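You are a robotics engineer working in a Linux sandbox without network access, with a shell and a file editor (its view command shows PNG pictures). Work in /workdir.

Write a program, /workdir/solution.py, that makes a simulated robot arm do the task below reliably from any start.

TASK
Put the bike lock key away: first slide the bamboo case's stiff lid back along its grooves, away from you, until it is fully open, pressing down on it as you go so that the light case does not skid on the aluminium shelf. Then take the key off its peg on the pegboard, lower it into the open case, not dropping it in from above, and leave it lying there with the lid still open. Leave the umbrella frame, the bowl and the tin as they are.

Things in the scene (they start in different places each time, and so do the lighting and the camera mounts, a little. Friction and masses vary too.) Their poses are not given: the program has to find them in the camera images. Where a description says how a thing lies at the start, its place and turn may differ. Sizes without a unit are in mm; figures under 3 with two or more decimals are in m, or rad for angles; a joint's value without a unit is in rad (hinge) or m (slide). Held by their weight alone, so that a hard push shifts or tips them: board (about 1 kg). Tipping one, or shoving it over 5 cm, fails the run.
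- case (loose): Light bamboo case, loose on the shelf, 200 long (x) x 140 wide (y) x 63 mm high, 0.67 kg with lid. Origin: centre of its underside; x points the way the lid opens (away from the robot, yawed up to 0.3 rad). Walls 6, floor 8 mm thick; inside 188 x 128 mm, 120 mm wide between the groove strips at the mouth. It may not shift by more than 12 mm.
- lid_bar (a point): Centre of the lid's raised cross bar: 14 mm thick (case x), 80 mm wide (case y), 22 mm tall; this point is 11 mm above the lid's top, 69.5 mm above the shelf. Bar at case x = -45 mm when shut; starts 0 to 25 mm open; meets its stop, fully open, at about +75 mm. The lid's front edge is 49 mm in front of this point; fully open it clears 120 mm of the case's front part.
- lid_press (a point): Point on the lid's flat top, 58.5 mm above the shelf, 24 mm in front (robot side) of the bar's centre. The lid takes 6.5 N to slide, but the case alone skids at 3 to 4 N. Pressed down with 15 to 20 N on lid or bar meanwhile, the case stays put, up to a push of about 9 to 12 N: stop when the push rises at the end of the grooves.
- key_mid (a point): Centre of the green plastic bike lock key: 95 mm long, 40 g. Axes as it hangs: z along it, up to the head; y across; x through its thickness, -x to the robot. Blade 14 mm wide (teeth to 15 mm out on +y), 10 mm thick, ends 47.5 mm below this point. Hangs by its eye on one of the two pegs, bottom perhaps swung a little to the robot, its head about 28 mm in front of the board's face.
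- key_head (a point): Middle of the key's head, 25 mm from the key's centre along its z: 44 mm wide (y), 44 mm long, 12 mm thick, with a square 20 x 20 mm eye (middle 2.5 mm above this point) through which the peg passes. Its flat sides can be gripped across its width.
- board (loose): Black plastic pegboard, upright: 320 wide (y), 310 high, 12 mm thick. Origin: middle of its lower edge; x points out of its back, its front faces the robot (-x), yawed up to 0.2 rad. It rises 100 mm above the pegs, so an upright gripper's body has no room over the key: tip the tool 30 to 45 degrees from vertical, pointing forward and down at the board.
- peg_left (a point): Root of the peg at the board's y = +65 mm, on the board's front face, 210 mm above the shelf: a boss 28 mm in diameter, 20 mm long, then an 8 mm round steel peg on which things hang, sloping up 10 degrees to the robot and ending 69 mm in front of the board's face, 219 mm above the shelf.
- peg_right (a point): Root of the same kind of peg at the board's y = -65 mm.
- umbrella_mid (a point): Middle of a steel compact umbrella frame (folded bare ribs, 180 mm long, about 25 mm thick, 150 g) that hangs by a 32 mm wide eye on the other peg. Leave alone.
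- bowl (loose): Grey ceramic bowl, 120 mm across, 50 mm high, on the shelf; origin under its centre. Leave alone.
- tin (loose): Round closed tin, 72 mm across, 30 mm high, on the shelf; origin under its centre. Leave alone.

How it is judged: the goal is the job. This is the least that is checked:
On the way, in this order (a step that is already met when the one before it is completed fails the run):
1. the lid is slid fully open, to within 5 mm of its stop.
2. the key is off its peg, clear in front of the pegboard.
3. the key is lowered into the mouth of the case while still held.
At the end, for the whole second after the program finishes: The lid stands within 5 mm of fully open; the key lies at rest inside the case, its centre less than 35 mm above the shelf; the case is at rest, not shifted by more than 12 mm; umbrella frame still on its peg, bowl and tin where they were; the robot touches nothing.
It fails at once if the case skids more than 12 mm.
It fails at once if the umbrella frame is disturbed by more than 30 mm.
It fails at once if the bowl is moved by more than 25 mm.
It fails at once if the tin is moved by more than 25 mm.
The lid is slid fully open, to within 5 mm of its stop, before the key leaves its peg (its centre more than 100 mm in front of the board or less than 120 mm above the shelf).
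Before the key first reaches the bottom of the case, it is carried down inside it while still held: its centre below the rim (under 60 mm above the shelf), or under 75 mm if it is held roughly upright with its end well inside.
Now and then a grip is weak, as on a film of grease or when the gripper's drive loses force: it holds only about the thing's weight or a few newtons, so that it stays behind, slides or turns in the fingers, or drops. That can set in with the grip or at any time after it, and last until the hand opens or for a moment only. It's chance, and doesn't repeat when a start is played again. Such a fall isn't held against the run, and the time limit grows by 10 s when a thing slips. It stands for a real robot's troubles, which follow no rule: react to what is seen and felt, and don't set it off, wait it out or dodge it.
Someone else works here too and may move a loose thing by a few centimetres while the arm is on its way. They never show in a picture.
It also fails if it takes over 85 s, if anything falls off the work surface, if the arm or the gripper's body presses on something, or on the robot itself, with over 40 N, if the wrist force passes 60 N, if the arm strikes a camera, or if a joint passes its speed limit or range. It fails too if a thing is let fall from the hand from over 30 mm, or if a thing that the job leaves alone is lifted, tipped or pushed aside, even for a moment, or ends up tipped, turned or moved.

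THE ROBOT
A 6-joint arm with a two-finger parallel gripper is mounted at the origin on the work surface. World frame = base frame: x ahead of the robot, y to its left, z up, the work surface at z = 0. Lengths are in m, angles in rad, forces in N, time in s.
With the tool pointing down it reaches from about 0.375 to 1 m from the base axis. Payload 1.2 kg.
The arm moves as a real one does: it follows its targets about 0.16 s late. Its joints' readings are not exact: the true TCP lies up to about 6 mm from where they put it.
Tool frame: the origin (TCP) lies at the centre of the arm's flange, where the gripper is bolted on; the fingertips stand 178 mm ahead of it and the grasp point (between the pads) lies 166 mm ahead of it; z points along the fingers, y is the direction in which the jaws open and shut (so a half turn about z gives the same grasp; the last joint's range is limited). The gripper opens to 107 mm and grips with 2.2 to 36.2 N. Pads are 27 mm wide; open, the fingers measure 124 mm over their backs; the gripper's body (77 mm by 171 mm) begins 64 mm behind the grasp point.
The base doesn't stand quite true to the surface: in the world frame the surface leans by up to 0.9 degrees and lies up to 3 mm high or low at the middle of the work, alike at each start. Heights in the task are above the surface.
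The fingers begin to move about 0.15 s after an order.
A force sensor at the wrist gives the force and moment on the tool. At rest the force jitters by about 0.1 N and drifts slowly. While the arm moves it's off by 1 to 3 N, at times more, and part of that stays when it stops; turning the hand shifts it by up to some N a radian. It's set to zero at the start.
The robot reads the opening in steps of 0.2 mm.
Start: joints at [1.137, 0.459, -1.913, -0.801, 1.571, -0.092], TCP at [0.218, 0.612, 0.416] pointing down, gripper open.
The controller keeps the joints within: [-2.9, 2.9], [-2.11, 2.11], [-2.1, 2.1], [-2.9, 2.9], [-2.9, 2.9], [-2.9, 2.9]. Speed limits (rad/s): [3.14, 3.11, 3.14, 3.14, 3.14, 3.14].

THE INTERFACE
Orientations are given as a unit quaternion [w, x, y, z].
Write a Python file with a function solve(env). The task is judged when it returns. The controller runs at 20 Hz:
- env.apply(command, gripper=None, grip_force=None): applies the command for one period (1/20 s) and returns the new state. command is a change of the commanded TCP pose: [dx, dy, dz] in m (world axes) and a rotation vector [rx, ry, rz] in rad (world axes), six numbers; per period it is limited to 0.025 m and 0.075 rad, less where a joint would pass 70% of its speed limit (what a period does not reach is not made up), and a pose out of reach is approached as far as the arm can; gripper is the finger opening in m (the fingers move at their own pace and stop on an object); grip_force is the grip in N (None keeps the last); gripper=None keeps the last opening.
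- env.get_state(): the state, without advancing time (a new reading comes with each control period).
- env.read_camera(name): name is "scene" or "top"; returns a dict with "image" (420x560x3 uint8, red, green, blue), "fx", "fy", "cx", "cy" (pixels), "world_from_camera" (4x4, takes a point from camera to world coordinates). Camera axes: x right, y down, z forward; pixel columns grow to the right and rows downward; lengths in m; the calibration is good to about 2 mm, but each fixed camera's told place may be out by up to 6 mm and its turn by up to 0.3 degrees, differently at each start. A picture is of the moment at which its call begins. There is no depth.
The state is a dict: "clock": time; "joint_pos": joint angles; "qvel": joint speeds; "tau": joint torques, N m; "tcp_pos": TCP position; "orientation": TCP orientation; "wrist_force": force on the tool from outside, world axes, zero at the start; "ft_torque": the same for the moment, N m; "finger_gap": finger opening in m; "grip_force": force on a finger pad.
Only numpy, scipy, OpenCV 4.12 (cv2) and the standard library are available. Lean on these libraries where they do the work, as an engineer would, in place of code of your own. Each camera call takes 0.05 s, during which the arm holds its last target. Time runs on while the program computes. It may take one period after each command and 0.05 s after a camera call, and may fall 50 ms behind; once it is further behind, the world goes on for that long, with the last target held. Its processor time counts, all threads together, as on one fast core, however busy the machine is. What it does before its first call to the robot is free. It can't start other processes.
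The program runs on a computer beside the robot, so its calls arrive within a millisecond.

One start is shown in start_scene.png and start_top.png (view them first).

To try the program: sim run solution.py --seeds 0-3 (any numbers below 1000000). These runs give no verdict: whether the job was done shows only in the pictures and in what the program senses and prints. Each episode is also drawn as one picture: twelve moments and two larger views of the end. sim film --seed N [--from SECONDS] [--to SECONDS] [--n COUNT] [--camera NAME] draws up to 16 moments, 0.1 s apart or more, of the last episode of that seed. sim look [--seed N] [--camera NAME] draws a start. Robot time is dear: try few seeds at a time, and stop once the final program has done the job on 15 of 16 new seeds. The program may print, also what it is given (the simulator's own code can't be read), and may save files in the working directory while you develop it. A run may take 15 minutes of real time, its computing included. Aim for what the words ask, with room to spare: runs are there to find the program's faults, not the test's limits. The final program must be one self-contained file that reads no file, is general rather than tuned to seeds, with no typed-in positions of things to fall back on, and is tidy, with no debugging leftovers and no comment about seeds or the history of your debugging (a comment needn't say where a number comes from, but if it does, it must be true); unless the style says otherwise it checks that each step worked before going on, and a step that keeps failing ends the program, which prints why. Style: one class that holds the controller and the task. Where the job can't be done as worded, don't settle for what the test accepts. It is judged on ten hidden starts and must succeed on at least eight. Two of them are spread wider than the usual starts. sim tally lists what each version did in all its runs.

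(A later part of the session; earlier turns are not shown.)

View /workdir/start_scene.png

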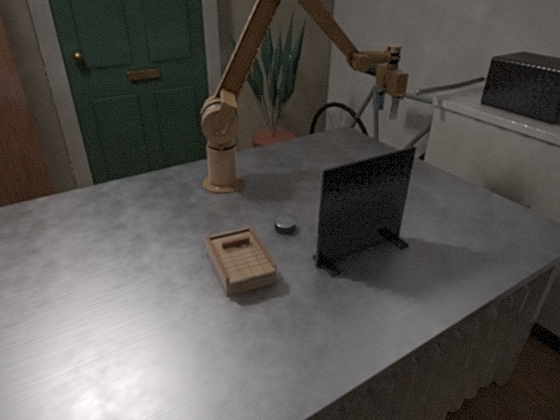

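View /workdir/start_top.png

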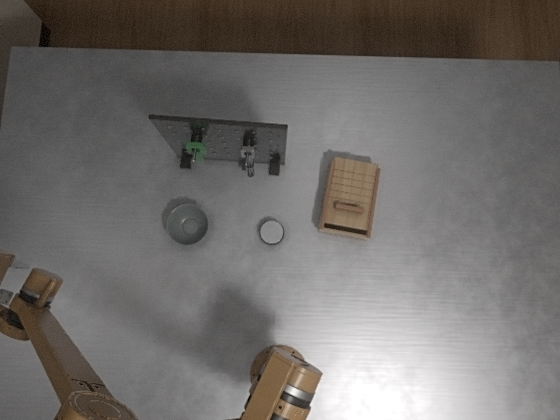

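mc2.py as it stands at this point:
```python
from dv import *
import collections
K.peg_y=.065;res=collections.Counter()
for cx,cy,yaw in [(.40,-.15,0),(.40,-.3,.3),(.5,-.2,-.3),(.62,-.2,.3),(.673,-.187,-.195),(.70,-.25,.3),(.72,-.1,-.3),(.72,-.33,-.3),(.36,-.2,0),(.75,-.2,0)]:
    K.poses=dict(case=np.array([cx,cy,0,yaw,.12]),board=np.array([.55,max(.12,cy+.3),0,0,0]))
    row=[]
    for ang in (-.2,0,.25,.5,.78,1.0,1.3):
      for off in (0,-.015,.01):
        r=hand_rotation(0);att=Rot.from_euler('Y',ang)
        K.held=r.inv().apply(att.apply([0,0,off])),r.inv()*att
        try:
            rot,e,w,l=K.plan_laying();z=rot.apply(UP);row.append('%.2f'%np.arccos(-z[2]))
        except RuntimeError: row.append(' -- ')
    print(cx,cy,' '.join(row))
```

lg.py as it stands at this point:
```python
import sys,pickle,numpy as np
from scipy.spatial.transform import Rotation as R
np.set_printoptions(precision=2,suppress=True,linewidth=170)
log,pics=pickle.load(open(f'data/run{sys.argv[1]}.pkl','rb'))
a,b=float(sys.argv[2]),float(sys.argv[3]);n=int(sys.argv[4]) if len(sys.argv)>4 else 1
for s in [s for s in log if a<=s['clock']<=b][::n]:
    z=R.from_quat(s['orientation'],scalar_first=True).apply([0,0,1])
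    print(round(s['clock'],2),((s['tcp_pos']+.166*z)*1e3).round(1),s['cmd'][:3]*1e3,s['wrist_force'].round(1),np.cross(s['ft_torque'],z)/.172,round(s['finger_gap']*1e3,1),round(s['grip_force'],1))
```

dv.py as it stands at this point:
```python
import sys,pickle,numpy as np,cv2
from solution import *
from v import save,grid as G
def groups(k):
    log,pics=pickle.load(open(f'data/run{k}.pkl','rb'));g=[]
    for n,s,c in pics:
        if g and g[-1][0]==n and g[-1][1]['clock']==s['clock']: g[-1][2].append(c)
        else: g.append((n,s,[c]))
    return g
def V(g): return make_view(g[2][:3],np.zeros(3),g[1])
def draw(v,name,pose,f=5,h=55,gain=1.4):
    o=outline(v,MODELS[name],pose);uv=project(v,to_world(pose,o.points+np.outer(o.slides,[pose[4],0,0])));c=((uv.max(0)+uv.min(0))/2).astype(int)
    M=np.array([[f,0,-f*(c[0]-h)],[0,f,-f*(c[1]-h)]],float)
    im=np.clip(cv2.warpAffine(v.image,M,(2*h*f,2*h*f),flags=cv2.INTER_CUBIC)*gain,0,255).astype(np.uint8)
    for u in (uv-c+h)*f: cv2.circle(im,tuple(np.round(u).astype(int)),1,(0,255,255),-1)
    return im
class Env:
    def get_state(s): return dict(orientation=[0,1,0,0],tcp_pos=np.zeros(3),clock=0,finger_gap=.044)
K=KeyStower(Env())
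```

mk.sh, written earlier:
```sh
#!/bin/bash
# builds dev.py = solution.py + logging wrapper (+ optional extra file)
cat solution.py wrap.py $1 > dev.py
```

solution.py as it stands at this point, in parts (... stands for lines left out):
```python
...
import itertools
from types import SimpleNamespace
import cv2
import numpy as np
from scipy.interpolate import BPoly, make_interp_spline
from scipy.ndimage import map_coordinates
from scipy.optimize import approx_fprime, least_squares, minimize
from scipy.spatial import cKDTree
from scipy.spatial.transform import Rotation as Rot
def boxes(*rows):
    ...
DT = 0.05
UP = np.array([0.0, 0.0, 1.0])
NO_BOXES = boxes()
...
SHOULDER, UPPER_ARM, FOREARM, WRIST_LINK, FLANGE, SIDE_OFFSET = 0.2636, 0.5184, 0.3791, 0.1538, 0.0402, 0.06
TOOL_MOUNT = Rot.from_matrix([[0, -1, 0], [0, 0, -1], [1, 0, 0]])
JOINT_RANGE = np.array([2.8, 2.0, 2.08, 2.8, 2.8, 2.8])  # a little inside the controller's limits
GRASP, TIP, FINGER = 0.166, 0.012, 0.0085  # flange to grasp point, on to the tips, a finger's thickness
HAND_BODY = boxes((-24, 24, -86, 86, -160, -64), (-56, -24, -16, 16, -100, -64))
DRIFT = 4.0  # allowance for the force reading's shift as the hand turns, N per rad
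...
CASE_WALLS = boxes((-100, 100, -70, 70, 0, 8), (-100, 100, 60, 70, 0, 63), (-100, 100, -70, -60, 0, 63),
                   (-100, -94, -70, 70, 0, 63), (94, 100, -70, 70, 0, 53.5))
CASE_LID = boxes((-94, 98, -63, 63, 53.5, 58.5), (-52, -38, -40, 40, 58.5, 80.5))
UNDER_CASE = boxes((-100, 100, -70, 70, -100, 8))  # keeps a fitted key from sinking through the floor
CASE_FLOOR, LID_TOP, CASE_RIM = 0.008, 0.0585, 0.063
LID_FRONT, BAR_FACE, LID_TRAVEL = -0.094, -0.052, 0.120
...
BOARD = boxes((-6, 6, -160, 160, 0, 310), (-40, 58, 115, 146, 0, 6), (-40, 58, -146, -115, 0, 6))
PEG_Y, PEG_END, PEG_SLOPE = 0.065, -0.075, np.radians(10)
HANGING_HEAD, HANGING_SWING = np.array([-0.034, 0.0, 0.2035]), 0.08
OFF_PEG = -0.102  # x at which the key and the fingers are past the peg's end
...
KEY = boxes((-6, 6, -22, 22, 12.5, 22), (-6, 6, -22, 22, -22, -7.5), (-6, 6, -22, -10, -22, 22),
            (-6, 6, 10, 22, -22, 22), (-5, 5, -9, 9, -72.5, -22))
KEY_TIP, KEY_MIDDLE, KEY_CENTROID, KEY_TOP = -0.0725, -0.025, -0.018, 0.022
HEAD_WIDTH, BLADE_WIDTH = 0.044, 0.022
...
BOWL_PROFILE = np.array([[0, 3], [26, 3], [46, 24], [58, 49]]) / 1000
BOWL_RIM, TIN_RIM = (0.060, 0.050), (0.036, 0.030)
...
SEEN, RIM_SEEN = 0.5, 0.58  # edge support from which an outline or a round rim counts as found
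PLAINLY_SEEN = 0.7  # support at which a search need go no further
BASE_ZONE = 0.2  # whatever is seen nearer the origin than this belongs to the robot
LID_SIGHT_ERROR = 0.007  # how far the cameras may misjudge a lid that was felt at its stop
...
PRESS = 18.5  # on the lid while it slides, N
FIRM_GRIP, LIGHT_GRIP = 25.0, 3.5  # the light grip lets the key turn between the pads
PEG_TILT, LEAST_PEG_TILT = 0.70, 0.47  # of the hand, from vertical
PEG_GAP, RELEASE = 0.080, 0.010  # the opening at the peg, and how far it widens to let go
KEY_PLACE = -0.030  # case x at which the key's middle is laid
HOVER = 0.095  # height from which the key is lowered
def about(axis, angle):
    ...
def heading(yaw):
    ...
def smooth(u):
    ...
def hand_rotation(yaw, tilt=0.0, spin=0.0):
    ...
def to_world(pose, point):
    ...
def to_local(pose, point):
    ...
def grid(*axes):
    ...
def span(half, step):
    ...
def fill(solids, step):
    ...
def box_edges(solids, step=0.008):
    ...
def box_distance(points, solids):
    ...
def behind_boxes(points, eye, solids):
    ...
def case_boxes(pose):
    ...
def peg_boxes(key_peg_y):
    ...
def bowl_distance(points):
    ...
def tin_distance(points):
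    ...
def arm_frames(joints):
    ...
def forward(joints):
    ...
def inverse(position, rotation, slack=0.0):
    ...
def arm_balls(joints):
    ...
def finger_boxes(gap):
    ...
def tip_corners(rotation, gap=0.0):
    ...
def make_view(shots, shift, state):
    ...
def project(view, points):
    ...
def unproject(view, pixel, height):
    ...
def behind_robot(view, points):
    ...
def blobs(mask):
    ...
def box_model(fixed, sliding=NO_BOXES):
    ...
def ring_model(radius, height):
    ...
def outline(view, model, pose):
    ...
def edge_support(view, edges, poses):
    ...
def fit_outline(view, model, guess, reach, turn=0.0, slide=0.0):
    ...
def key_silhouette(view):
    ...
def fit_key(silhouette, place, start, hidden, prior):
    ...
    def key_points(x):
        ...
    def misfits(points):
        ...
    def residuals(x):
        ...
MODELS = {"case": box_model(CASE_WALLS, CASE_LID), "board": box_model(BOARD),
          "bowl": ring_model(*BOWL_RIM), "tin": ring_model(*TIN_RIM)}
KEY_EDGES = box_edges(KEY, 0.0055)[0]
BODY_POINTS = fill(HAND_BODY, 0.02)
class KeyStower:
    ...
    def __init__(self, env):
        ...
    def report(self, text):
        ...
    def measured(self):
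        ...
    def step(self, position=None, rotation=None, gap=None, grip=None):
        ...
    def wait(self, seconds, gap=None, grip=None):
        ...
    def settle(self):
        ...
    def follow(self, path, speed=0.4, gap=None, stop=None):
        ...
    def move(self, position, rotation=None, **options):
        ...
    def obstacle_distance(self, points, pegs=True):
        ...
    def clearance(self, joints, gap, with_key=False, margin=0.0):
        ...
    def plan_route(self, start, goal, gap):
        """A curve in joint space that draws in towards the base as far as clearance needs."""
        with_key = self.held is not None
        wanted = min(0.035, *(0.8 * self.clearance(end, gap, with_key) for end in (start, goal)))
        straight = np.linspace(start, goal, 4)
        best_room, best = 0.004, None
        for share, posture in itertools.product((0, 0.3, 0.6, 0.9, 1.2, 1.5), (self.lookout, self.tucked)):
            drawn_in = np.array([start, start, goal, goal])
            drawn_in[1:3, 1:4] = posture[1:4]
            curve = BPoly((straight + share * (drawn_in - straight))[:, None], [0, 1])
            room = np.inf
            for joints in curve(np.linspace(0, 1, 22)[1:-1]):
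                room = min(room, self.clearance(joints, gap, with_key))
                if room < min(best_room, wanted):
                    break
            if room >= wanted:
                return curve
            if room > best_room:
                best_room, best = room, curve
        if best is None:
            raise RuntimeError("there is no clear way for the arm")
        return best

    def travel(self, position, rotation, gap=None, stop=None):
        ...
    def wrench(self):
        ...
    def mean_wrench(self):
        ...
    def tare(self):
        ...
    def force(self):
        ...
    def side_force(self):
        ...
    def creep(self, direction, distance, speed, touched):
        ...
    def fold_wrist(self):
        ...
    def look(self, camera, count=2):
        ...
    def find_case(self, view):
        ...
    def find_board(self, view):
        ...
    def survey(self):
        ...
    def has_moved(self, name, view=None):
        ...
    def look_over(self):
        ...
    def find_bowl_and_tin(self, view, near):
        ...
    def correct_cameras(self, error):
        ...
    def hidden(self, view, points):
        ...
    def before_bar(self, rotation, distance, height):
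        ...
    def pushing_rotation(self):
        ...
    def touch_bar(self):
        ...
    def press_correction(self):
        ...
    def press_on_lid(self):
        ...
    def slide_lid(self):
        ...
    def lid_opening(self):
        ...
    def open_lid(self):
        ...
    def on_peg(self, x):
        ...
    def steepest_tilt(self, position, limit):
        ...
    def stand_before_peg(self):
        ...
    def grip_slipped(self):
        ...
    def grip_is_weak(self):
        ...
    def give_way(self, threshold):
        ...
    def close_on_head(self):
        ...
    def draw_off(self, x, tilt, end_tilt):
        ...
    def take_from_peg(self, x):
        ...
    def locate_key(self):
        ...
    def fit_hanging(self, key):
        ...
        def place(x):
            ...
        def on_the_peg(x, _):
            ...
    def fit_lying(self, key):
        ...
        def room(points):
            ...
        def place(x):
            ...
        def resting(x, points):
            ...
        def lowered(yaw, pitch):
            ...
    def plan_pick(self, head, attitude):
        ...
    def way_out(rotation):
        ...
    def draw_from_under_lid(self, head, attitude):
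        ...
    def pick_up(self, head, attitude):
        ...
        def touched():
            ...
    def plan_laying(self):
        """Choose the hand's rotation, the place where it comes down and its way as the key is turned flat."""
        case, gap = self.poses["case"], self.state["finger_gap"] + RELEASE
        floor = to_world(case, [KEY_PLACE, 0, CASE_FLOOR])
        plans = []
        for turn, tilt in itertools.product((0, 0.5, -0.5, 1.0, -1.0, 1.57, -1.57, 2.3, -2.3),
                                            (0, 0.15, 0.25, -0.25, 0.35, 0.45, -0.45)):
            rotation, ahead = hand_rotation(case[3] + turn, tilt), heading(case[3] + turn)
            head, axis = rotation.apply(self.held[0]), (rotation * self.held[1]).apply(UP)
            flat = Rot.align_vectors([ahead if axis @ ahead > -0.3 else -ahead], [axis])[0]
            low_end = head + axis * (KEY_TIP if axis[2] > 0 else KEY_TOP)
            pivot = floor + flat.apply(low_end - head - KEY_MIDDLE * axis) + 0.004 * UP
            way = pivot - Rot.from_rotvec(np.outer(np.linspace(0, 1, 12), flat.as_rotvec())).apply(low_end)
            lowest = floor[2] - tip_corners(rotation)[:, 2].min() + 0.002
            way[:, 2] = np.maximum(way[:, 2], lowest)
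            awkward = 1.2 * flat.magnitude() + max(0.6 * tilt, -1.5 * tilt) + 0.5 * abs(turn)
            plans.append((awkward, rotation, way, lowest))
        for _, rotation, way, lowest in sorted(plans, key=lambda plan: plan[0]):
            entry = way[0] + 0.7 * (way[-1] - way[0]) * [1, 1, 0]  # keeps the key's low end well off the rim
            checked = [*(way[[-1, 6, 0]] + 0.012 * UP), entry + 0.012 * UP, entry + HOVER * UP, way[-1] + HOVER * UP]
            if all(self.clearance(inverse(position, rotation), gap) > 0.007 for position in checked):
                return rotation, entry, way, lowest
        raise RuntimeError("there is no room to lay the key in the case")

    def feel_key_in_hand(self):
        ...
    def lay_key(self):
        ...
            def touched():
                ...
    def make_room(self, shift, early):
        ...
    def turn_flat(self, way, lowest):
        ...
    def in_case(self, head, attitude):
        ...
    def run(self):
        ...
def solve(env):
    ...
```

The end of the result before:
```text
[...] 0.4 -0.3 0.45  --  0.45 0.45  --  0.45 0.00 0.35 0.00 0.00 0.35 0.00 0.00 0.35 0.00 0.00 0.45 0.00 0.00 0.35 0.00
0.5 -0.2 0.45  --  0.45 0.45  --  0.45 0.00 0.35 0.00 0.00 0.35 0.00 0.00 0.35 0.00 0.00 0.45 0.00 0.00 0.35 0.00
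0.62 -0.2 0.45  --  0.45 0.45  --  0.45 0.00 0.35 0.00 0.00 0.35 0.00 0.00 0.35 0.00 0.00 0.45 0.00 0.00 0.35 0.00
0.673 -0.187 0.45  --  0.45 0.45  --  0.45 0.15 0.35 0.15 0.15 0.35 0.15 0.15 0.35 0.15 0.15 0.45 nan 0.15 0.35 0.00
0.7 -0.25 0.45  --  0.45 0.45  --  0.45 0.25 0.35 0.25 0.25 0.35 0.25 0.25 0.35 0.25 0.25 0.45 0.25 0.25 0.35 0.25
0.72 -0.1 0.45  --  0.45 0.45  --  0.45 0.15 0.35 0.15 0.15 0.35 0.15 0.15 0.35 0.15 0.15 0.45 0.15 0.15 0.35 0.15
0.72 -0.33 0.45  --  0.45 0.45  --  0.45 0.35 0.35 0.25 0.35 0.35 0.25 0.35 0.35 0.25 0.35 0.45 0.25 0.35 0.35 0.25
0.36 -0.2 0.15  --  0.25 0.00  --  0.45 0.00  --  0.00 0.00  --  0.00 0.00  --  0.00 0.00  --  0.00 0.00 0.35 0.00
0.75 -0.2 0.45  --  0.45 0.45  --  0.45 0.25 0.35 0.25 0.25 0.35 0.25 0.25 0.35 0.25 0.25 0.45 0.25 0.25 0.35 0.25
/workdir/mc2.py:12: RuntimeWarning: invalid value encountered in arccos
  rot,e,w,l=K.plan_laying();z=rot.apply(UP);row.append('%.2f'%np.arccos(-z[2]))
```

```bash
cd /workdir; python - <<'E'
exec(open('ed.py').read())
rep('''        floor = to_world(case, [KEY_PLACE, 0, CASE_FLOOR])
        plans = []
        for turn, tilt in itertools.product((0, 0.5, -0.5, 1.0, -1.0, 1.57, -1.57, 2.3, -2.3),
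                                            (0, 0.15, 0.25, -0.25, 0.35, 0.45, -0.45)):
''','''        plans = []
        for turn, tilt, setback in itertools.product((0, 0.5, -0.5, 1.0, -1.0, 1.57, -1.57, 2.3, -2.3),
                                                     (0, 0.15, 0.25, -0.25, 0.35, 0.45, -0.45), (0, 0.01)):
            floor = to_world(case, [KEY_PLACE - setback, 0, CASE_FLOOR])
''')
rep("+ 0.5 * abs(turn)\n","+ 0.5 * abs(turn) + 40 * setback\n")
done()
E
python mc2.py 2>/dev/null; python mc.py | tail -1; ./mk.sh; sim run dev.py --seeds 205; cat x1.py
```

```text
0.4 -0.15 0.25 0.00 0.25 0.00 0.00 0.45 0.00 0.00 0.00 0.00 0.00 0.00 0.00 0.00 0.00 0.00 0.00 0.00 0.00 0.00 0.00
0.4 -0.3 0.45 0.00 0.45 0.45 0.00 0.45 0.00 0.00 0.00 0.00 0.00 0.00 0.00 0.00 0.00 0.00 0.00 0.00 0.00 0.00 0.00
0.5 -0.2 0.45 0.00 0.45 0.45 0.00 0.45 0.00 0.00 0.00 0.00 0.00 0.00 0.00 0.00 0.00 0.00 0.00 0.00 0.00 0.00 0.00
0.62 -0.2 0.45 0.00 0.45 0.45 0.00 0.45 0.00 0.00 0.00 0.00 0.00 0.00 0.00 0.00 0.00 0.00 0.00 0.00 0.00 0.00 0.00
0.673 -0.187 0.45  --  0.45 0.45 0.15 0.45 0.15 0.35 0.15 0.15 0.35 0.15 0.15 0.35 0.15 0.15 0.15 nan 0.15 0.35 0.00
0.7 -0.25 0.45  --  0.45 0.45 0.25 0.45 0.25 0.35 0.25 0.25 0.35 0.25 0.25 0.35 0.25 0.25 0.45 0.25 0.25 0.35 0.25
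0.72 -0.1 0.45  --  0.45 0.45 0.15 0.45 0.15 0.35 0.15 0.15 0.35 0.15 0.15 0.35 0.15 0.15 0.15 0.15 0.15 0.35 0.15
0.72 -0.33 0.45  --  0.45 0.45  --  0.45 0.35 0.35 0.25 0.35 0.35 0.25 0.35 0.35 0.25 0.35 0.45 0.25 0.35 0.35 0.25
0.36 -0.2 0.15 0.00 0.25 0.00 0.00 0.45 0.00 0.00 0.00 0.00 0.00 0.00 0.00 0.00 0.00 0.00 0.00 0.00 0.00 0.00 0.00
0.75 -0.2 0.45  --  0.45 0.45 0.25 0.45 0.25 0.35 0.25 0.25 0.35 0.25 0.25 0.35 0.25 0.25 0.45 0.25 0.25 0.35 0.25
[-0.19477764  0.42451602 -2.01639802  2.27147494 -1.57079633 -0.19477764]
seed 205: ran (50.85 s, 1.3 s of it while the program computed)
  peaks (forces smoothed over 0.04 s; joint_speed as a share of its limit): {'wrist_N': 22.54, 'joint_speed': 0.37}
  printed:
      5.0 s  case at [ 0.673 -0.187  0.    -0.195  0.002], board at [ 0.549  0.122  0.    -0.044  0.   ]
     29.7 s  the lid is open to its stop
    Stopped: there is no clear way for the arm
    log 45
seed 205 drawn, picture: /workdir/pics/film_76_205.png
1 run

PEG_TILT=0.47
_t=KeyStower.take_from_peg
def _t2(s,x):
    r=_t(s,x)
    if r: s.held=(s.held[0], s.rotation.inv()*Rot.from_rotvec(0.5*heading(s.poses['board'][3]+np.pi/2))*s.rotation*s.held[1]); print('belief corrupted')
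    return r
KeyStower.take_from_peg=_t2
Traceback (most recent call last):
  File "/workdir/mc.py", line 23, in <module>
    st='lay';r,way,low=k.plan_laying();st='route out';k.plan_route(ab,inverse(way[0]+HOVER*UP,r),.044);st='ok'
             ^^^^^^^^^
ValueError: too many values to unpack (expected 3)
```

```bash
cd /workdir; sed -i 's/r,way,low=k.plan_laying/r,en,way,low=k.plan_laying/;s/inverse(way\[0\]+HOVER/inverse(en+HOVER/' mc.py; python lg.py 45 41.5 51 3 | cut -c1-130; python - <<'E'
import pickle
log,_=pickle.load(open('data/run45.pkl','rb'));print(log[-1]['joint_pos'],log[-1]['clock'])
E
```

```text
41.5 [ 656.2 -185.1  159.1] [ 0.    0.   -2.23] [-0.2  0.8 -1. ] [-0.68  0.11 -0.1 ] 43.7 25.0
41.65 [ 656.1 -185.1  152.8] [ 0.   0.  -2.8] [-0.1  0.5  0.3] [-0.74  0.17 -0.11] 43.7 25.0
41.8 [ 656.1 -185.1  144.9] [ 0.    0.   -3.19] [-0.8 -0.1 -0.3] [-0.68  0.09 -0.1 ] 43.7 25.0
41.95 [ 656.1 -185.1  135.7] [ 0.   0.  -3.4] [-1.2  0.6  0.1] [-0.62  0.1  -0.09] 43.7 25.0
42.1 [ 656.1 -185.1  125.7] [ 0.    0.   -3.44] [-0.3  0.9 -0.4] [-0.69  0.01 -0.1 ] 43.7 25.0
42.25 [ 656.1 -185.1  115.5] [ 0.    0.   -3.28] [-0.9  1.2 -0. ] [-0.71  0.17 -0.11] 43.7 25.0
42.4 [ 656.1 -185.1  105.5] [ 0.    0.   -2.95] [-0.3  1.6 -1.4] [-0.65  0.16 -0.1 ] 43.7 25.0
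42.55 [ 656.1 -185.1   96.4] [ 0.   -0.   -2.44] [-0.4  0.7 -0.1] [-0.77  0.18 -0.12] 43.7 25.0
42.7 [ 656.  -185.1   88.7] [ 0.    0.   -1.74] [-0.9  1.2  0.3] [-0.63  0.19 -0.1 ] 43.7 25.0
42.85 [ 656.  -185.1   82.9] [ 0.    0.   -0.87] [-0.3  0.9  0.1] [-0.74  0.13 -0.11] 43.7 25.0
43.0 [ 656.  -185.1   79.5] [ 0.   0.  -0.9] [-0.7  1.1  0.3] [-0.66  0.17 -0.1 ] 43.7 25.0
43.15 [ 656.1 -185.1   77.7] [ 0.   0.  -0.9] [-0.1  1.7  0.1] [-0.72  0.15 -0.11] 43.7 25.0
43.3 [ 656.1 -185.1   75. ] [ 0.   0.  -0.9] [-0.5  0.4 -0.5] [-0.69  0.1  -0.11] 43.7 25.0
43.45 [ 656.1 -185.1   72.1] [ 0.   0.  -0.9] [-0.1  1.   0.3] [-0.67  0.07 -0.1 ] 43.7 25.0
43.6 [ 656.1 -185.1   69.4] [ 0.   0.  -0.9] [-1.2  0.9  0. ] [-0.71  0.15 -0.11] 43.7 25.0
43.75 [ 656.1 -185.1   66.7] [ 0.   0.  -0.9] [-0.7  0.7  0.2] [-0.67  0.13 -0.1 ] 43.7 25.0
43.9 [ 656.1 -185.1   64. ] [ 0.   0.  -0.9] [-0.6  1.2  0.1] [-0.69  0.17 -0.11] 43.7 25.0
44.05 [ 656.1 -185.1   61.3] [ 0.   0.  -0.9] [-0.   0.5 -0.3] [-0.64  0.15 -0.1 ] 43.7 25.0
44.2 [ 656.2 -185.1   59.6] [-0.05  0.04  2.96] [2.4 0.4 7.8] [ 1.83 -0.24  0.28] 43.7 25.0
44.35 [ 656.2 -185.1   59.7] [0.   0.   0.72] [0.6 0.4 4.6] [ 0.13 -0.09  0.02] 43.7 25.0
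44.5 [ 656.  -185.    60.3] [0.   0.   0.22] [-0.1  0.4 -0.1] [-0.71  0.13 -0.11] 43.7 25.0
44.65 [ 655.5 -184.8   61.6] [-1.35  0.27  0.  ] [ 0.3  0.5 -0.4] [-0.61  0.06 -0.09] 43.7 25.0
44.8 [ 652.7 -183.8   62.1] [-1.92  0.38  0.  ] [-0.8  1.   0.3] [-0.63  0.13 -0.1 ] 43.7 25.0
44.95 [ 647.8 -182.9   62.8] [-1.35  0.27  0.  ] [ 0.1  1.5 -0.7] [-0.65  0.12 -0.1 ] 43.7 25.0
45.1 [ 643.6 -182.4   63.3] [ 0.    0.   -0.22] [-0.1  0.9 -0.1] [-0.73  0.14 -0.11] 43.7 25.0
45.25 [ 642.3 -182.3   62.8] [ 0.    0.   -0.72] [-0.1  0.6 -0.5] [-0.78  0.14 -0.12] 43.7 25.0
45.4 [ 642.3 -182.4   61.6] [0. 0. 0.] [-0.2  0.9 -0.5] [-0.68  0.14 -0.11] 43.9 3.5
45.55 [ 642.  -182.3   60.3] [0. 0. 0.] [0.2 0.5 0.7] [-0.04 -0.11 -0.  ] 43.9 3.5
45.7 [ 642.  -182.3   60.2] [ 0.22 -0.04 -0.14] [0.3 0.7 1.4] [ 0.01 -0.14  0.01] 43.9 3.5
45.85 [ 642.4 -182.4   59.7] [ 0.6  -0.12 -0.4 ] [-0.2  0.4  1.4] [ 0.01 -0.02  0.  ] 43.9 3.5
46.0 [ 643.7 -182.9   58.5] [ 0.92 -0.18 -0.62] [-0.2  1.   0.5] [-0.49  0.53 -0.09] 43.9 3.5
46.15 [ 646.  -183.5   56.6] [ 1.09 -0.22 -0.91] [-0.2  0.5  0.4] [-1.1   0.26 -0.17] 43.9 3.5
46.3 [ 649.1 -184.    54.1] [ 1.16 -0.23 -1.19] [-1.1  0.4  0.2] [-1.08  0.1  -0.16] 43.9 3.5
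46.45 [ 652.6 -184.5   50.8] [ 1.13 -0.23 -1.44] [-0.5  1.3  0.5] [-1.05  0.1  -0.16] 43.9 3.5
46.6 [ 656.  -185.1   46.7] [ 1.03 -0.2  -1.63] [-0.5  0.8  0.8] [-0.91 -0.14 -0.13] 43.9 3.5
46.75 [ 659.2 -185.7   42. ] [ 0.84 -0.17 -1.76] [0.1 0.6 0.7] [-0.57 -0.22 -0.08] 43.9 3.5
46.9 [ 661.7 -186.2   36.9] [ 0.58 -0.11 -1.82] [-1.   0.4  1.1] [-0.39 -0.15 -0.05] 43.9 3.5
47.05 [ 663.5 -186.4   31.5] [ 0.33 -0.07 -1.76] [-0.1  0.9  1.8] [-0.36  0.04 -0.05] 43.9 3.5
47.2 [ 664.7 -186.7   26.2] [ 0.15 -0.03 -1.05] [0.3 1.1 0.8] [-0.44  0.05 -0.07] 43.9 3.5
47.35 [ 665.4 -186.9   22. ] [ 0.08 -0.02 -0.67] [-0.3  0.9  0.8] [-0.47  0.12 -0.07] 43.9 3.5
47.5 [ 665.7 -187.    20.1] [-0.03  0.01  0.  ] [-0.2  0.6  0.5] [-0.43  0.15 -0.07] 43.9 3.5
47.65 [ 665.8 -187.    19.9] [-0.01  0.    0.  ] [-0.2  1.2  0.2] [-0.74  0.27 -0.12] 43.9 3.5
47.8 [ 665.8 -187.    19.9] [0. 0. 0.] [-0.4  1.2  0.2] [-1.06  0.37 -0.17] 43.9 3.5
47.95 [ 665.9 -187.    19.8] [0. 0. 0.] [-0.1  1.2  0.1] [-1.08  0.37 -0.17] 43.9 3.5
48.1 [ 665.9 -187.    19.8] [0. 0. 0.] [-0.6  1.3  0.2] [-1.05  0.31 -0.17] 43.9 3.5
48.25 [ 666.  -187.1   19.8] [0. 0. 0.] [-0.2  1.3  0.4] [-0.63  0.19 -0.1 ] 53.3 0.0
48.4 [ 665.9 -187.    19.8] [0. 0. 0.] [-0.3  1.4  0.1] [-0.63  0.17 -0.1 ] 53.9 0.0
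48.55 [ 665.8 -187.    19.7] [0.   0.   1.28] [-0.1  1.3  0. ] [-0.68  0.2  -0.11] 53.9 0.0
48.7 [ 665.4 -186.9   20.8] [0.   0.   2.63] [-0.8  1.5 -0.4] [-0.66  0.13 -0.1 ] 53.9 0.0
48.85 [ 665.6 -186.9   28. ] [0.   0.   2.36] [ 0.4  0.6 -0.2] [-0.68  0.18 -0.11] 53.9 0.0
49.0 [ 665.9 -187.1   36.1] [0.   0.   0.47] [-0.4  1.3  0.8] [-0.65  0.16 -0.1 ] 53.9 0.0
49.15 [ 665.7 -187.    40.9] [0.   0.   8.11] [-0.2  0.8 -0.3] [-0.66  0.18 -0.1 ] 53.9 0.0
49.3 [ 664.8 -186.6   57. ] [ 0.    0.   11.56] [-1.4  2.  -1.4] [-0.81  0.17 -0.12] 53.9 0.0
49.45 [ 665.8 -187.    89.6] [0.   0.   8.11] [-1.5 -1.   0.1] [-0.63  0.16 -0.1 ] 53.9 0.0
[-0.36840812  1.11216517 -0.88350866  2.56649536 -1.59678718 -0.17121932] 49.55
```

```bash
cd /workdir; grep -h "case at" *.txt | sed 's/.*case at//' | sort -u | head -60; cat > mc3.py <<'E'
from dv import *
import collections,time,sys
rng=np.random.default_rng(int(sys.argv[1]));res=collections.Counter();rooms=[];T=[]
def dur(curve):
    S=[forward(curve(u)) for u in np.linspace(0,1,9)];s=.25
    for (p0,r0),(p1,r1) in zip(S,S[1:]):
        fl=p1-p0-GRASP*(r1.apply(UP)-r0.apply(UP));s=max(s,12*max(np.linalg.norm(p1-p0),np.linalg.norm(fl))/.45,12*(r1*r0.inv()).magnitude()/1.35)
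    return s
def route(a,b,gap):
    t=time.time();c=K.plan_route(a,b,gap);t=time.time()-t
    room=min(K.clearance(j,gap,K.held is not None) for j in c(np.linspace(0,1,60)[4:-4]));rooms.append((room,st,dur(c),t));return dur(c)
n=0
while n<70:
    case=np.array([rng.uniform(.38,.76),rng.uniform(-.38,-.04),0,rng.uniform(-.36,.36),.01]);board=np.array([rng.uniform(.48,.72),rng.uniform(.08,.36),0,rng.uniform(-.25,.25),0])
    if board[1]-case[1]<.28: continue
    n+=1;K.poses=dict(case=case,board=board);K.peg_y=rng.choice([-1,1])*.065;K.held=None
    try:
        st='bar';r=K.pushing_rotation();a=inverse(K.before_bar(r,.014,.055),r);t=route(K.lookout,a,0)
        case[4]=.12;a=inverse(K.before_bar(r,.006,.064),r,.03)
        st='peg';tilt=K.steepest_tilt(K.on_peg(OFF_PEG-.006),PEG_TILT);r=hand_rotation(board[3],tilt);t+=route(a,inverse(K.on_peg(OFF_PEG),r),PEG_GAP)
        K.held=r.inv().apply(.004*heading(board[3])),hand_rotation(board[3],max(tilt,.47)).inv()*Rot.from_euler('ZY',[board[3],.08])
        cl=K.on_peg(OFF_PEG)+.0045*UP-.025*heading(board[3]);a=inverse(cl,hand_rotation(board[3],K.steepest_tilt(cl,LEAST_PEG_TILT)))
        st='lay';r,e,w,l=K.plan_laying();st='carry';t+=route(a,inverse(e+HOVER*UP,r),.044)
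        K.held=None;st='back';t+=route(inverse(w[-1]+.105*UP,r,.03),K.lookout,PEG_GAP);st='ok';T.append(t)
    except (RuntimeError,TypeError,ValueError) as x: print(st,x,case.round(2),board.round(2))
    res[st]+=1
print(res,'travel s',np.percentile(T,[50,90,100]).round(1));print([(round(a,3),b) for a,b,_,_ in sorted(rooms)[:10]],'max plan s',max(r[3] for r in rooms))
E
python mc3.py 0
```

```text
 [ 0.434 -0.205  0.    -0.072  0.001], board at [ 0.487  0.22   0.    -0.147  0.   ]
 [ 0.446 -0.248  0.     0.021  0.002], board at [0.537 0.304 0.    0.074 0.   ]
 [ 0.447 -0.145  0.    -0.108  0.026], board at [ 0.629  0.162  0.    -0.073  0.   ]
 [ 0.448 -0.279  0.     0.006  0.014], board at [0.52  0.26  0.    0.091 0.   ]
 [ 0.451 -0.105  0.     0.043  0.02 ], board at [0.526 0.184 0.    0.065 0.   ]
 [ 0.458 -0.257  0.    -0.19   0.012], board at [ 0.508  0.27   0.    -0.178  0.   ]
 [ 0.46  -0.257  0.     0.275  0.006], board at [0.554 0.183 0.    0.009 0.   ]
 [ 0.46  -0.269  0.    -0.157  0.007], board at [0.531 0.252 0.    0.092 0.   ]
 [ 0.465 -0.226  0.    -0.195  0.011], board at [0.525 0.163 0.    0.153 0.   ]
 [ 0.473 -0.197  0.    -0.238  0.02 ], board at [0.59  0.241 0.    0.073 0.   ]
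 [ 0.479 -0.195  0.    -0.129  0.002], board at [ 0.606  0.164  0.    -0.192  0.   ]
 [ 0.487 -0.119  0.     0.163  0.019], board at [ 0.631  0.285  0.    -0.192  0.   ]
 [ 0.487 -0.139  0.     0.225  0.016], board at [ 0.541  0.147  0.    -0.017  0.   ]
 [ 0.496 -0.212  0.    -0.143  0.001], board at [0.598 0.26  0.    0.166 0.   ]
 [ 0.498 -0.275  0.    -0.249  0.016], board at [0.666 0.247 0.    0.177 0.   ]
 [ 0.5   -0.069  0.    -0.172  0.002], board at [0.646 0.193 0.    0.186 0.   ]
 [ 0.506 -0.337  0.     0.129  0.017], board at [0.645 0.185 0.    0.016 0.   ]
 [ 0.506 -0.338  0.     0.126  0.017], board at [0.645 0.185 0.    0.014 0.   ]
 [ 0.51  -0.271  0.    -0.065  0.022], board at [0.649 0.203 0.    0.068 0.   ]
 [ 0.54  -0.206  0.     0.089  0.011], board at [ 0.64   0.158 -0.    -0.184  0.   ]
 [ 0.543 -0.331  0.     0.12   0.01 ], board at [ 0.629  0.208  0.    -0.124  0.   ]
 [ 0.549 -0.282  0.    -0.28   0.002], board at [0.64  0.151 0.    0.175 0.   ]
 [ 0.597 -0.205  0.     0.059  0.016], board at [0.647 0.099 0.    0.153 0.   ]
 [ 0.612 -0.129  0.    -0.11   0.021], board at [0.572 0.305 0.    0.05  0.   ]
 [ 0.66  -0.053  0.    -0.279 -0.004], board at [0.553 0.38  0.    0.014 0.   ]
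 [ 0.673 -0.187  0.    -0.195  0.002], board at [ 0.549  0.122  0.    -0.044  0.   ]
bar the lid is out of reach [ 0.71 -0.36  0.   -0.12  0.01] [0.52 0.21 0.   0.15 0.  ]
bar there is no clear way for the arm [ 0.69 -0.24  0.    0.24  0.01] [ 0.48  0.18  0.   -0.21  0.  ]
bar the lid is out of reach [ 0.71 -0.35  0.    0.15  0.01] [ 0.67  0.3   0.   -0.09  0.  ]
bar the lid is out of reach [ 0.76 -0.26  0.   -0.24  0.01] [ 0.57  0.29  0.   -0.03  0.  ]
Counter({'ok': 66, 'bar': 4}) travel s [11.9 15.7 18.7]
[(np.float64(-0.002), 'back'), (np.float64(0.012), 'back'), (np.float64(0.019), 'peg'), (np.float64(0.02), 'back'), (np.float64(0.021), 'carry'), (np.float64(0.022), 'peg'), (np.float64(0.022), 'peg'), (np.float64(0.023), 'peg'), (np.float64(0.023), 'peg'), (np.float64(0.023), 'peg')] max plan s 0.07942605018615723
```

```bash
cd /workdir; python - <<'E'
exec(open('ed.py').read())
between("        straight = np.linspace(start, goal, 4)","            curve = BPoly",'''        best_room, best = 0.004, None
        for knots, share, posture in itertools.product((4, 8), (0, 0.3, 0.6, 0.9, 1.2, 1.5),
                                                       (self.lookout, self.tucked)):
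            straight, drawn_in = np.linspace(start, goal, knots), np.repeat([start, goal], knots // 2, 0)
            drawn_in[1:-1, 1:4] = posture[1:4]
''')
rep("np.linspace(0, 1, 22)[1:-1]","np.linspace(0, 1, 6 * knots)[1:-1]")
done()
E
python mc3.py 0; python mc3.py 1;  sed 's/uniform(.38,.76)/uniform(.62,.73)/;s/uniform(.48,.72)/uniform(.47,.56)/;s/uniform(.08,.36)/uniform(.08,.22)/' mc3.py > mc4.py; python mc4.py 2; python mc.py | tail -1
```

```text
bar the lid is out of reach [ 0.71 -0.36  0.   -0.12  0.01] [0.52 0.21 0.   0.15 0.  ]
bar the lid is out of reach [ 0.71 -0.35  0.    0.15  0.01] [ 0.67  0.3   0.   -0.09  0.  ]
bar the lid is out of reach [ 0.76 -0.26  0.   -0.24  0.01] [ 0.57  0.29  0.   -0.03  0.  ]
Counter({'ok': 67, 'bar': 3}) travel s [12.  16.5 25.5]
[(np.float64(0.022), 'peg'), (np.float64(0.022), 'peg'), (np.float64(0.022), 'peg'), (np.float64(0.023), 'peg'), (np.float64(0.023), 'peg'), (np.float64(0.023), 'peg'), (np.float64(0.023), 'peg'), (np.float64(0.023), 'peg'), (np.float64(0.024), 'peg'), (np.float64(0.025), 'peg')] max plan s 0.18176722526550293
bar the lid is out of reach [ 0.75 -0.28  0.    0.18  0.01] [0.59 0.14 0.   0.2  0.  ]
bar the lid is out of reach [ 0.75 -0.32  0.    0.08  0.01] [ 0.49  0.11  0.   -0.15  0.  ]
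Counter({'ok': 68, 'bar': 2}) travel s [13.2 17.9 25.3]
[(np.float64(0.013), 'carry'), (np.float64(0.018), 'back'), (np.float64(0.02), 'peg'), (np.float64(0.022), 'peg'), (np.float64(0.022), 'peg'), (np.float64(0.023), 'peg'), (np.float64(0.023), 'peg'), (np.float64(0.023), 'peg'), (np.float64(0.023), 'peg'), (np.float64(0.024), 'peg')] max plan s 0.18776416778564453
carry there is no clear way for the arm [ 0.66 -0.2   0.   -0.2   0.12] [0.48 0.09 0.   0.1  0.  ]
bar the lid is out of reach [ 0.73 -0.3   0.    0.14  0.01] [ 0.52  0.09  0.   -0.1   0.  ]
bar the lid is out of reach [ 0.71 -0.38  0.   -0.15  0.01] [ 0.47  0.2   0.   -0.19  0.  ]
back there is no clear way for the arm [ 0.66 -0.2   0.   -0.36  0.12] [ 0.48  0.11  0.   -0.03  0.  ]
back there is no clear way for the arm [ 0.66 -0.16  0.   -0.2   0.12] [0.47 0.13 0.   0.14 0.  ]
bar the lid is out of reach [ 0.7  -0.34  0.    0.27  0.01] [ 0.51  0.19  0.   -0.22  0.  ]
back there is no clear way for the arm [ 0.63 -0.16  0.   -0.34  0.12] [ 0.48  0.14  0.   -0.19  0.  ]
bar the lid is out of reach [ 0.71 -0.32  0.    0.21  0.01] [ 0.56  0.09  0.   -0.04  0.  ]
carry there is no clear way for the arm [ 0.72 -0.2   0.   -0.02  0.12] [0.52 0.08 0.   0.13 0.  ]
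bar the lid is out of reach [ 0.72 -0.36  0.    0.15  0.01] [ 0.54  0.16  0.   -0.2   0.  ]
peg there is no clear way for the arm [ 0.64 -0.22  0.    0.3   0.12] [ 0.48  0.1   0.   -0.14  0.  ]
Counter({'ok': 59, 'bar': 5, 'back': 3, 'carry': 2, 'peg': 1}) travel s [21.4 27.4 28.2]
[(np.float64(0.001), 'carry'), (np.float64(0.001), 'carry'), (np.float64(0.004), 'peg'), (np.float64(0.005), 'carry'), (np.float64(0.007), 'carry'), (np.float64(0.008), 'back'), (np.float64(0.01), 'peg'), (np.float64(0.012), 'peg'), (np.float64(0.014), 'peg'), (np.float64(0.016), 'carry')] max plan s 0.2158832550048828
Counter({'ok': 83, 'pick': 14, 'route in': 1})
```

```bash
cd /workdir; awk 'length>120' solution.py; ./mk.sh; sim run dev.py --seeds 205; ./mk.sh x1.py; sim run dev.py --seeds 31
```

```text
seed 205: ran (62.32 s, 2.27 s of it while the program computed)
  peaks (forces smoothed over 0.04 s; joint_speed as a share of its limit): {'wrist_N': 22.35, 'joint_speed': 0.37}
  printed:
      5.0 s  case at [ 0.673 -0.187  0.    -0.195  0.002], board at [ 0.549  0.122  0.    -0.044  0.   ]
     30.9 s  the lid is open to its stop
     59.8 s  the key lies in the open case
    log 46
seed 205 drawn, picture: /workdir/pics/film_77_205.png
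1 run
seed 31: ran (56.25 s, 2.0 s of it while the program computed)
  peaks (forces smoothed over 0.04 s; joint_speed as a share of its limit): {'wrist_N': 23.15, 'joint_speed': 0.37}
  printed:
      5.0 s  case at [ 0.667 -0.209  0.    -0.007  0.013], board at [0.505 0.251 0.    0.188 0.   ]
     26.2 s  the lid is open to its stop
    belief corrupted
     38.4 s  the key has shifted in the fingers
     53.8 s  the key lies in the open case
    log 47
seed 31 drawn, picture: /workdir/pics/film_78_31.png
1 run
```

View /workdir/pics/film_77_205.png

```bash
cd /workdir; sim run solution.py --seeds 300-307 | tee g1.txt | grep -v drawn
```

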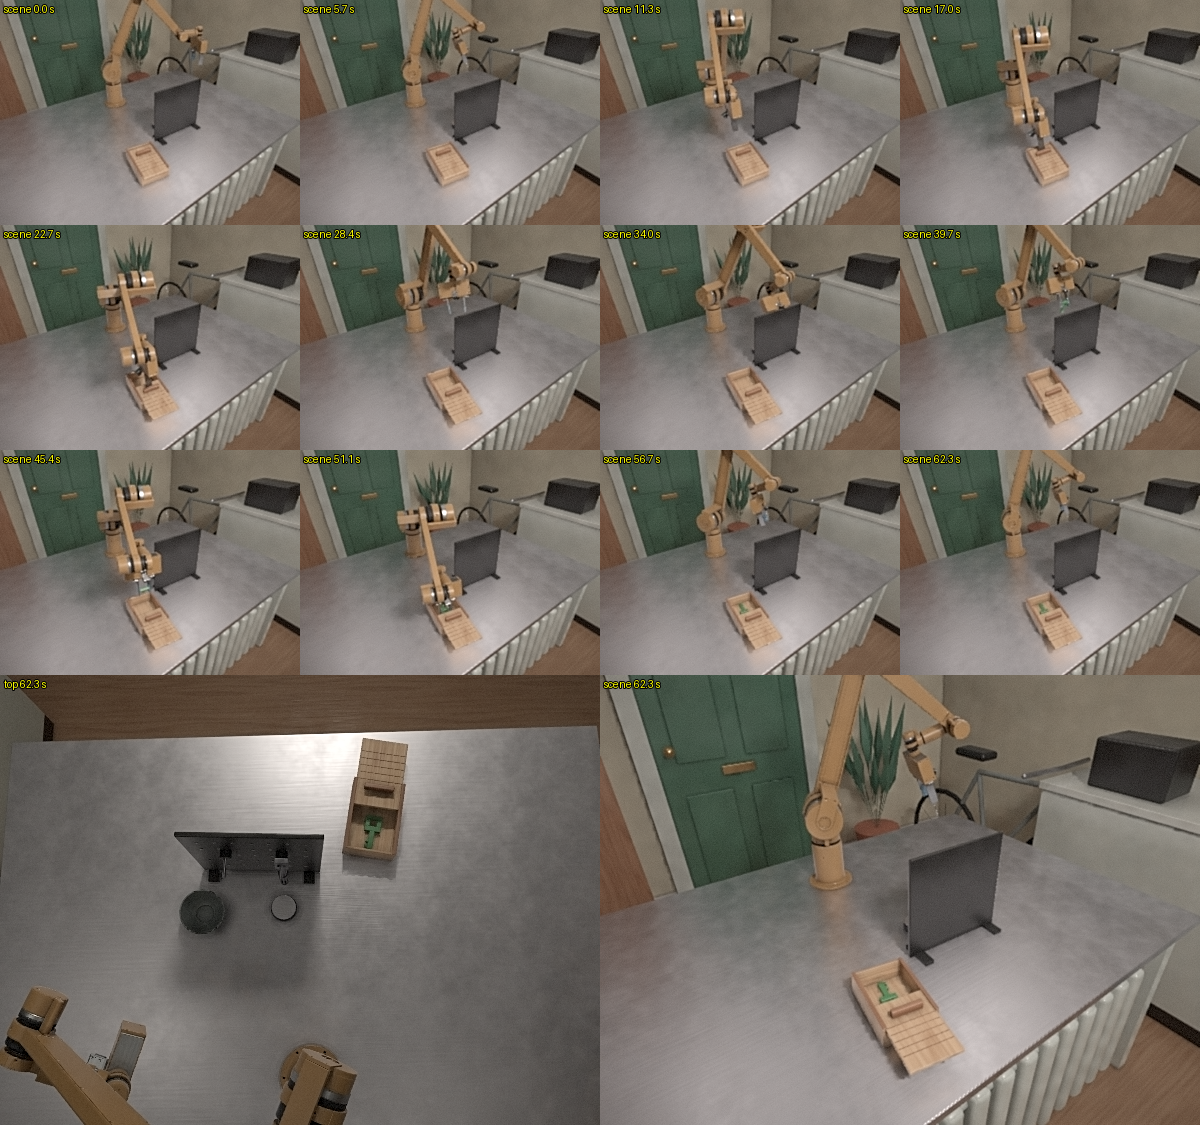

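```text
seed 300: ran (48.98 s, 2.03 s of it while the program computed)
  peaks (forces smoothed over 0.04 s; joint_speed as a share of its limit): {'wrist_N': 23.14, 'joint_speed': 0.37}
  printed:
      5.0 s  case at [ 0.436 -0.304  0.    -0.148  0.017], board at [0.561 0.318 0.    0.004 0.   ]
     25.2 s  the lid is open to its stop
     46.4 s  the key lies in the open case
seed 301: ran (50.47 s, 2.07 s of it while the program computed)
  peaks (forces smoothed over 0.04 s; joint_speed as a share of its limit): {'wrist_N': 23.14, 'joint_speed': 0.4}
  printed:
      5.0 s  case at [ 0.502 -0.313  0.     0.268  0.023], board at [ 0.583  0.28   0.    -0.194  0.   ]
     25.5 s  the lid is open to its stop
     47.9 s  the key lies in the open case
seed 302: ran (51.32 s, 2.12 s of it while the program computed)
  peaks (forces smoothed over 0.04 s; joint_speed as a share of its limit): {'wrist_N': 23.25, 'joint_speed': 0.37}
  printed:
      5.0 s  case at [ 0.508 -0.306  0.     0.035  0.006], board at [0.495 0.221 0.    0.143 0.   ]
     26.3 s  the lid is open to its stop
     48.8 s  the key lies in the open case
seed 303: ran (47.97 s, 2.02 s of it while the program computed)
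  peaks (forces smoothed over 0.04 s; joint_speed as a share of its limit): {'wrist_N': 23.51, 'joint_speed': 0.37}
  printed:
      5.0 s  case at [ 0.544 -0.201  0.    -0.138  0.017], board at [ 0.624  0.108  0.    -0.123  0.   ]
     24.9 s  the lid is open to its stop
     45.4 s  the key lies in the open case
seed 304: ran (58.88 s, 2.23 s of it while the program computed)
  peaks (forces smoothed over 0.04 s; joint_speed as a share of its limit): {'wrist_N': 22.98, 'joint_speed': 0.37}
  printed:
      5.0 s  case at [ 0.461 -0.277  0.     0.077  0.005], board at [ 0.606  0.208  0.    -0.064  0.   ]
     24.4 s  the lid is open to its stop
     30.9 s  the key is not in the hand
     56.4 s  the key lies in the open case
seed 305: ran (49.63 s, 1.93 s of it while the program computed)
  peaks (forces smoothed over 0.04 s; joint_speed as a share of its limit): {'wrist_N': 22.84, 'joint_speed': 0.37}
  printed:
      5.0 s  case at [ 0.48  -0.281  0.     0.032  0.001], board at [ 0.616  0.233  0.    -0.162  0.   ]
     25.0 s  the lid is open to its stop
     47.1 s  the key lies in the open case
seed 306: ran (50.9 s, 1.95 s of it while the program computed)
  peaks (forces smoothed over 0.04 s; joint_speed as a share of its limit): {'wrist_N': 23.0, 'joint_speed': 0.43}
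  printed:
      5.0 s  case at [ 0.457 -0.338  0.     0.213  0.026], board at [ 0.572  0.278  0.    -0.199  0.   ]
     25.1 s  the lid is open to its stop
     48.4 s  the key lies in the open case
seed 307: ran (52.82 s, 2.02 s of it while the program computed)
  peaks (forces smoothed over 0.04 s; joint_speed as a share of its limit): {'wrist_N': 22.82, 'joint_speed': 0.37}
  printed:
      5.0 s  case at [ 0.59  -0.279  0.     0.245  0.006], board at [ 0.524  0.274  0.    -0.108  0.   ]
     26.8 s  the lid is open to its stop
     50.2 s  the key lies in the open case
8 run
```

```bash
cd /workdir; sim run solution.py --seeds 308-315 | tee g2.txt | grep -v drawn; sim tally | tail -4; python - <<'E'
import cv2,glob,numpy as np
t=[]
for s in range(300,316):
    im=cv2.imread(sorted(glob.glob(f'pics/film_*_{s}.png'))[-1])[675:,:600][30:330,130:530].copy()
    cv2.putText(im,str(s),(4,20),0,.7,(0,255,255),2);t.append(im)
cv2.imwrite('z.png',np.vstack([np.hstack(t[i:i+4]) for i in range(0,16,4)]))
E
sim film --seed 304 --from 26 --to 41 --n 16 --camera top
```

View /workdir/z.png

```text
seed 308: ran (53.6 s, 2.05 s of it while the program computed)
  peaks (forces smoothed over 0.04 s; joint_speed as a share of its limit): {'wrist_N': 22.51, 'joint_speed': 0.37}
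  printed:
      5.0 s  case at [ 0.588 -0.252  0.    -0.007  0.008], board at [0.515 0.195 0.    0.105 0.   ]
     28.5 s  the lid is open to its stop
     51.1 s  the key lies in the open case
seed 309: ran (48.64 s, 1.89 s of it while the program computed)
  peaks (forces smoothed over 0.04 s; joint_speed as a share of its limit): {'wrist_N': 23.34, 'joint_speed': 0.37}
  printed:
      5.0 s  case at [ 0.433 -0.329  0.     0.076  0.006], board at [0.542 0.26  0.    0.191 0.   ]
     24.1 s  the lid is open to its stop
     46.1 s  the key lies in the open case
seed 310: ran (47.91 s, 1.96 s of it while the program computed)
  peaks (forces smoothed over 0.04 s; joint_speed as a share of its limit): {'wrist_N': 23.37, 'joint_speed': 0.37}
  printed:
      5.0 s  case at [ 0.49  -0.08   0.     0.123  0.006], board at [ 0.55   0.223  0.    -0.029  0.   ]
     24.7 s  the lid is open to its stop
     45.3 s  the key lies in the open case
seed 311: ran (48.13 s, 2.03 s of it while the program computed)
  peaks (forces smoothed over 0.04 s; joint_speed as a share of its limit): {'wrist_N': 23.08, 'joint_speed': 0.37}
  printed:
      5.0 s  case at [ 0.519 -0.116  0.     0.128  0.001], board at [ 0.593  0.349  0.    -0.125  0.   ]
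     24.6 s  the lid is open to its stop
     45.6 s  the key lies in the open case
seed 312: ran (49.36 s, 1.86 s of it while the program computed)
  peaks (forces smoothed over 0.04 s; joint_speed as a share of its limit): {'wrist_N': 23.57, 'joint_speed': 0.37}
  printed:
      5.0 s  case at [ 0.456 -0.216  0.    -0.277  0.011], board at [0.56  0.256 0.    0.176 0.   ]
     25.9 s  the lid is open to its stop
     46.9 s  the key lies in the open case
seed 313: ran (52.1 s, 2.0 s of it while the program computed)
  peaks (forces smoothed over 0.04 s; joint_speed as a share of its limit): {'wrist_N': 23.51, 'joint_speed': 0.39}
  printed:
      5.0 s  case at [ 0.457 -0.304  0.    -0.063  0.016], board at [ 0.492  0.236  0.    -0.196  0.   ]
     26.7 s  the lid is open to its stop
     49.5 s  the key lies in the open case
seed 314: ran (51.0 s, 1.95 s of it while the program computed)
  peaks (forces smoothed over 0.04 s; joint_speed as a share of its limit): {'wrist_N': 23.09, 'joint_speed': 0.37}
  printed:
      5.0 s  case at [ 0.621 -0.29   0.     0.036  0.007], board at [0.627 0.171 0.    0.163 0.   ]
     26.2 s  the lid is open to its stop
     48.5 s  the key lies in the open case
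seed 315: ran (60.16 s, 2.41 s of it while the program computed)
  peaks (forces smoothed over 0.04 s; joint_speed as a share of its limit): {'wrist_N': 23.5, 'joint_speed': 0.37}
  printed:
      5.0 s  case at [ 0.488 -0.159  0.     0.15   0.025], board at [ 0.565  0.114  0.    -0.045  0.   ]
     26.4 s  the lid is open to its stop
     32.8 s  the key is not in the hand
     57.5 s  the key lies in the open case
8 run
version 34, dev.py: 1 runs, on seeds 205; peak wrist force 22 N, highest fall 3 mm, largest shift of a thing to be left alone 9 mm
version 35, dev.py: 1 runs, on seeds 205; peak wrist force 22 N, highest fall 3 mm, largest shift of a thing to be left alone 9 mm
version 36, dev.py: 1 runs, on seeds 31; peak wrist force 23 N, highest fall 0 mm, largest shift of a thing to be left alone 9 mm
version 37, solution.py as it stands: 16 runs, on seeds 300-315; peak wrist force 24 N, highest fall 1 mm, largest shift of a thing to be left alone 9 mm
picture: /workdir/pics/part_1_304.png
```

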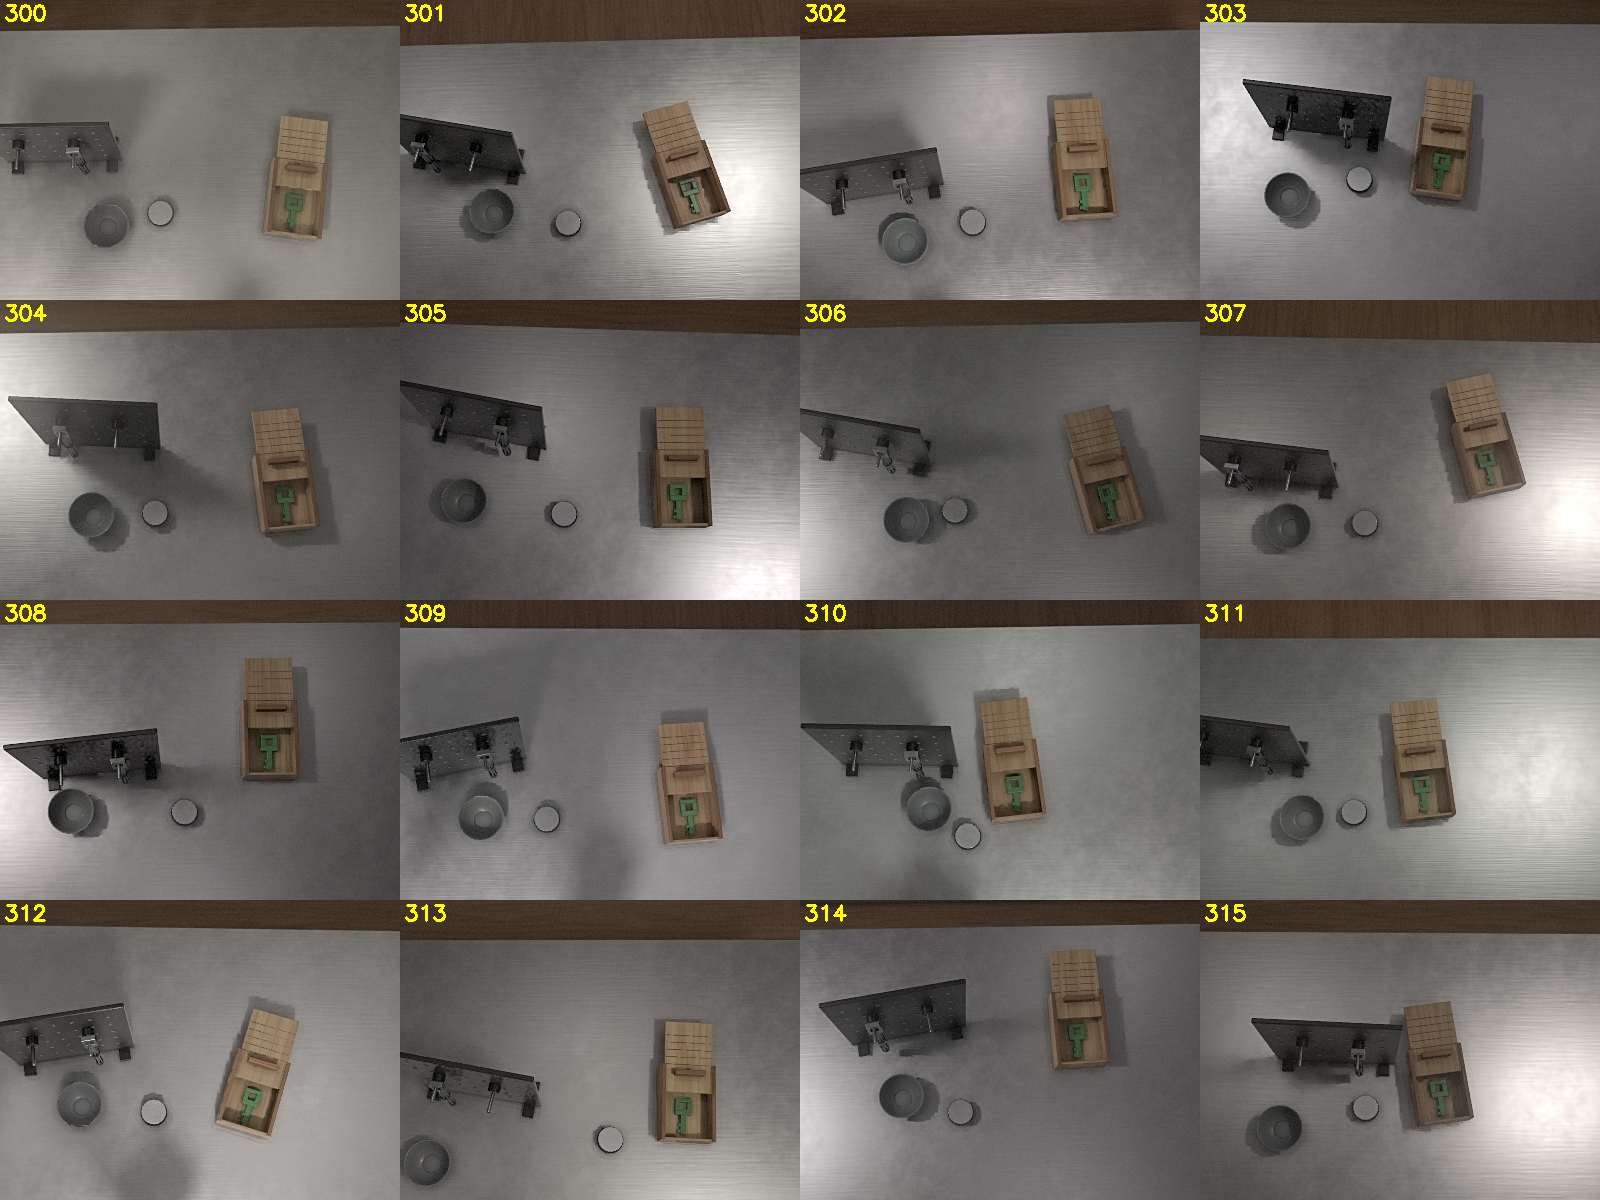

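```bash
cd /workdir; python -m py_compile solution.py && wc -l solution.py; grep -nE "seed|DBG|open\(|pickle|imwrite|TODO" solution.py; grep -c "^class " solution.py; sim tally | tail -1
```

```text
1173 solution.py
1
version 37, solution.py as it stands: 16 runs, on seeds 300-315; peak wrist force 24 N, highest fall 1 mm, largest shift of a thing to be left alone 9 mm
```

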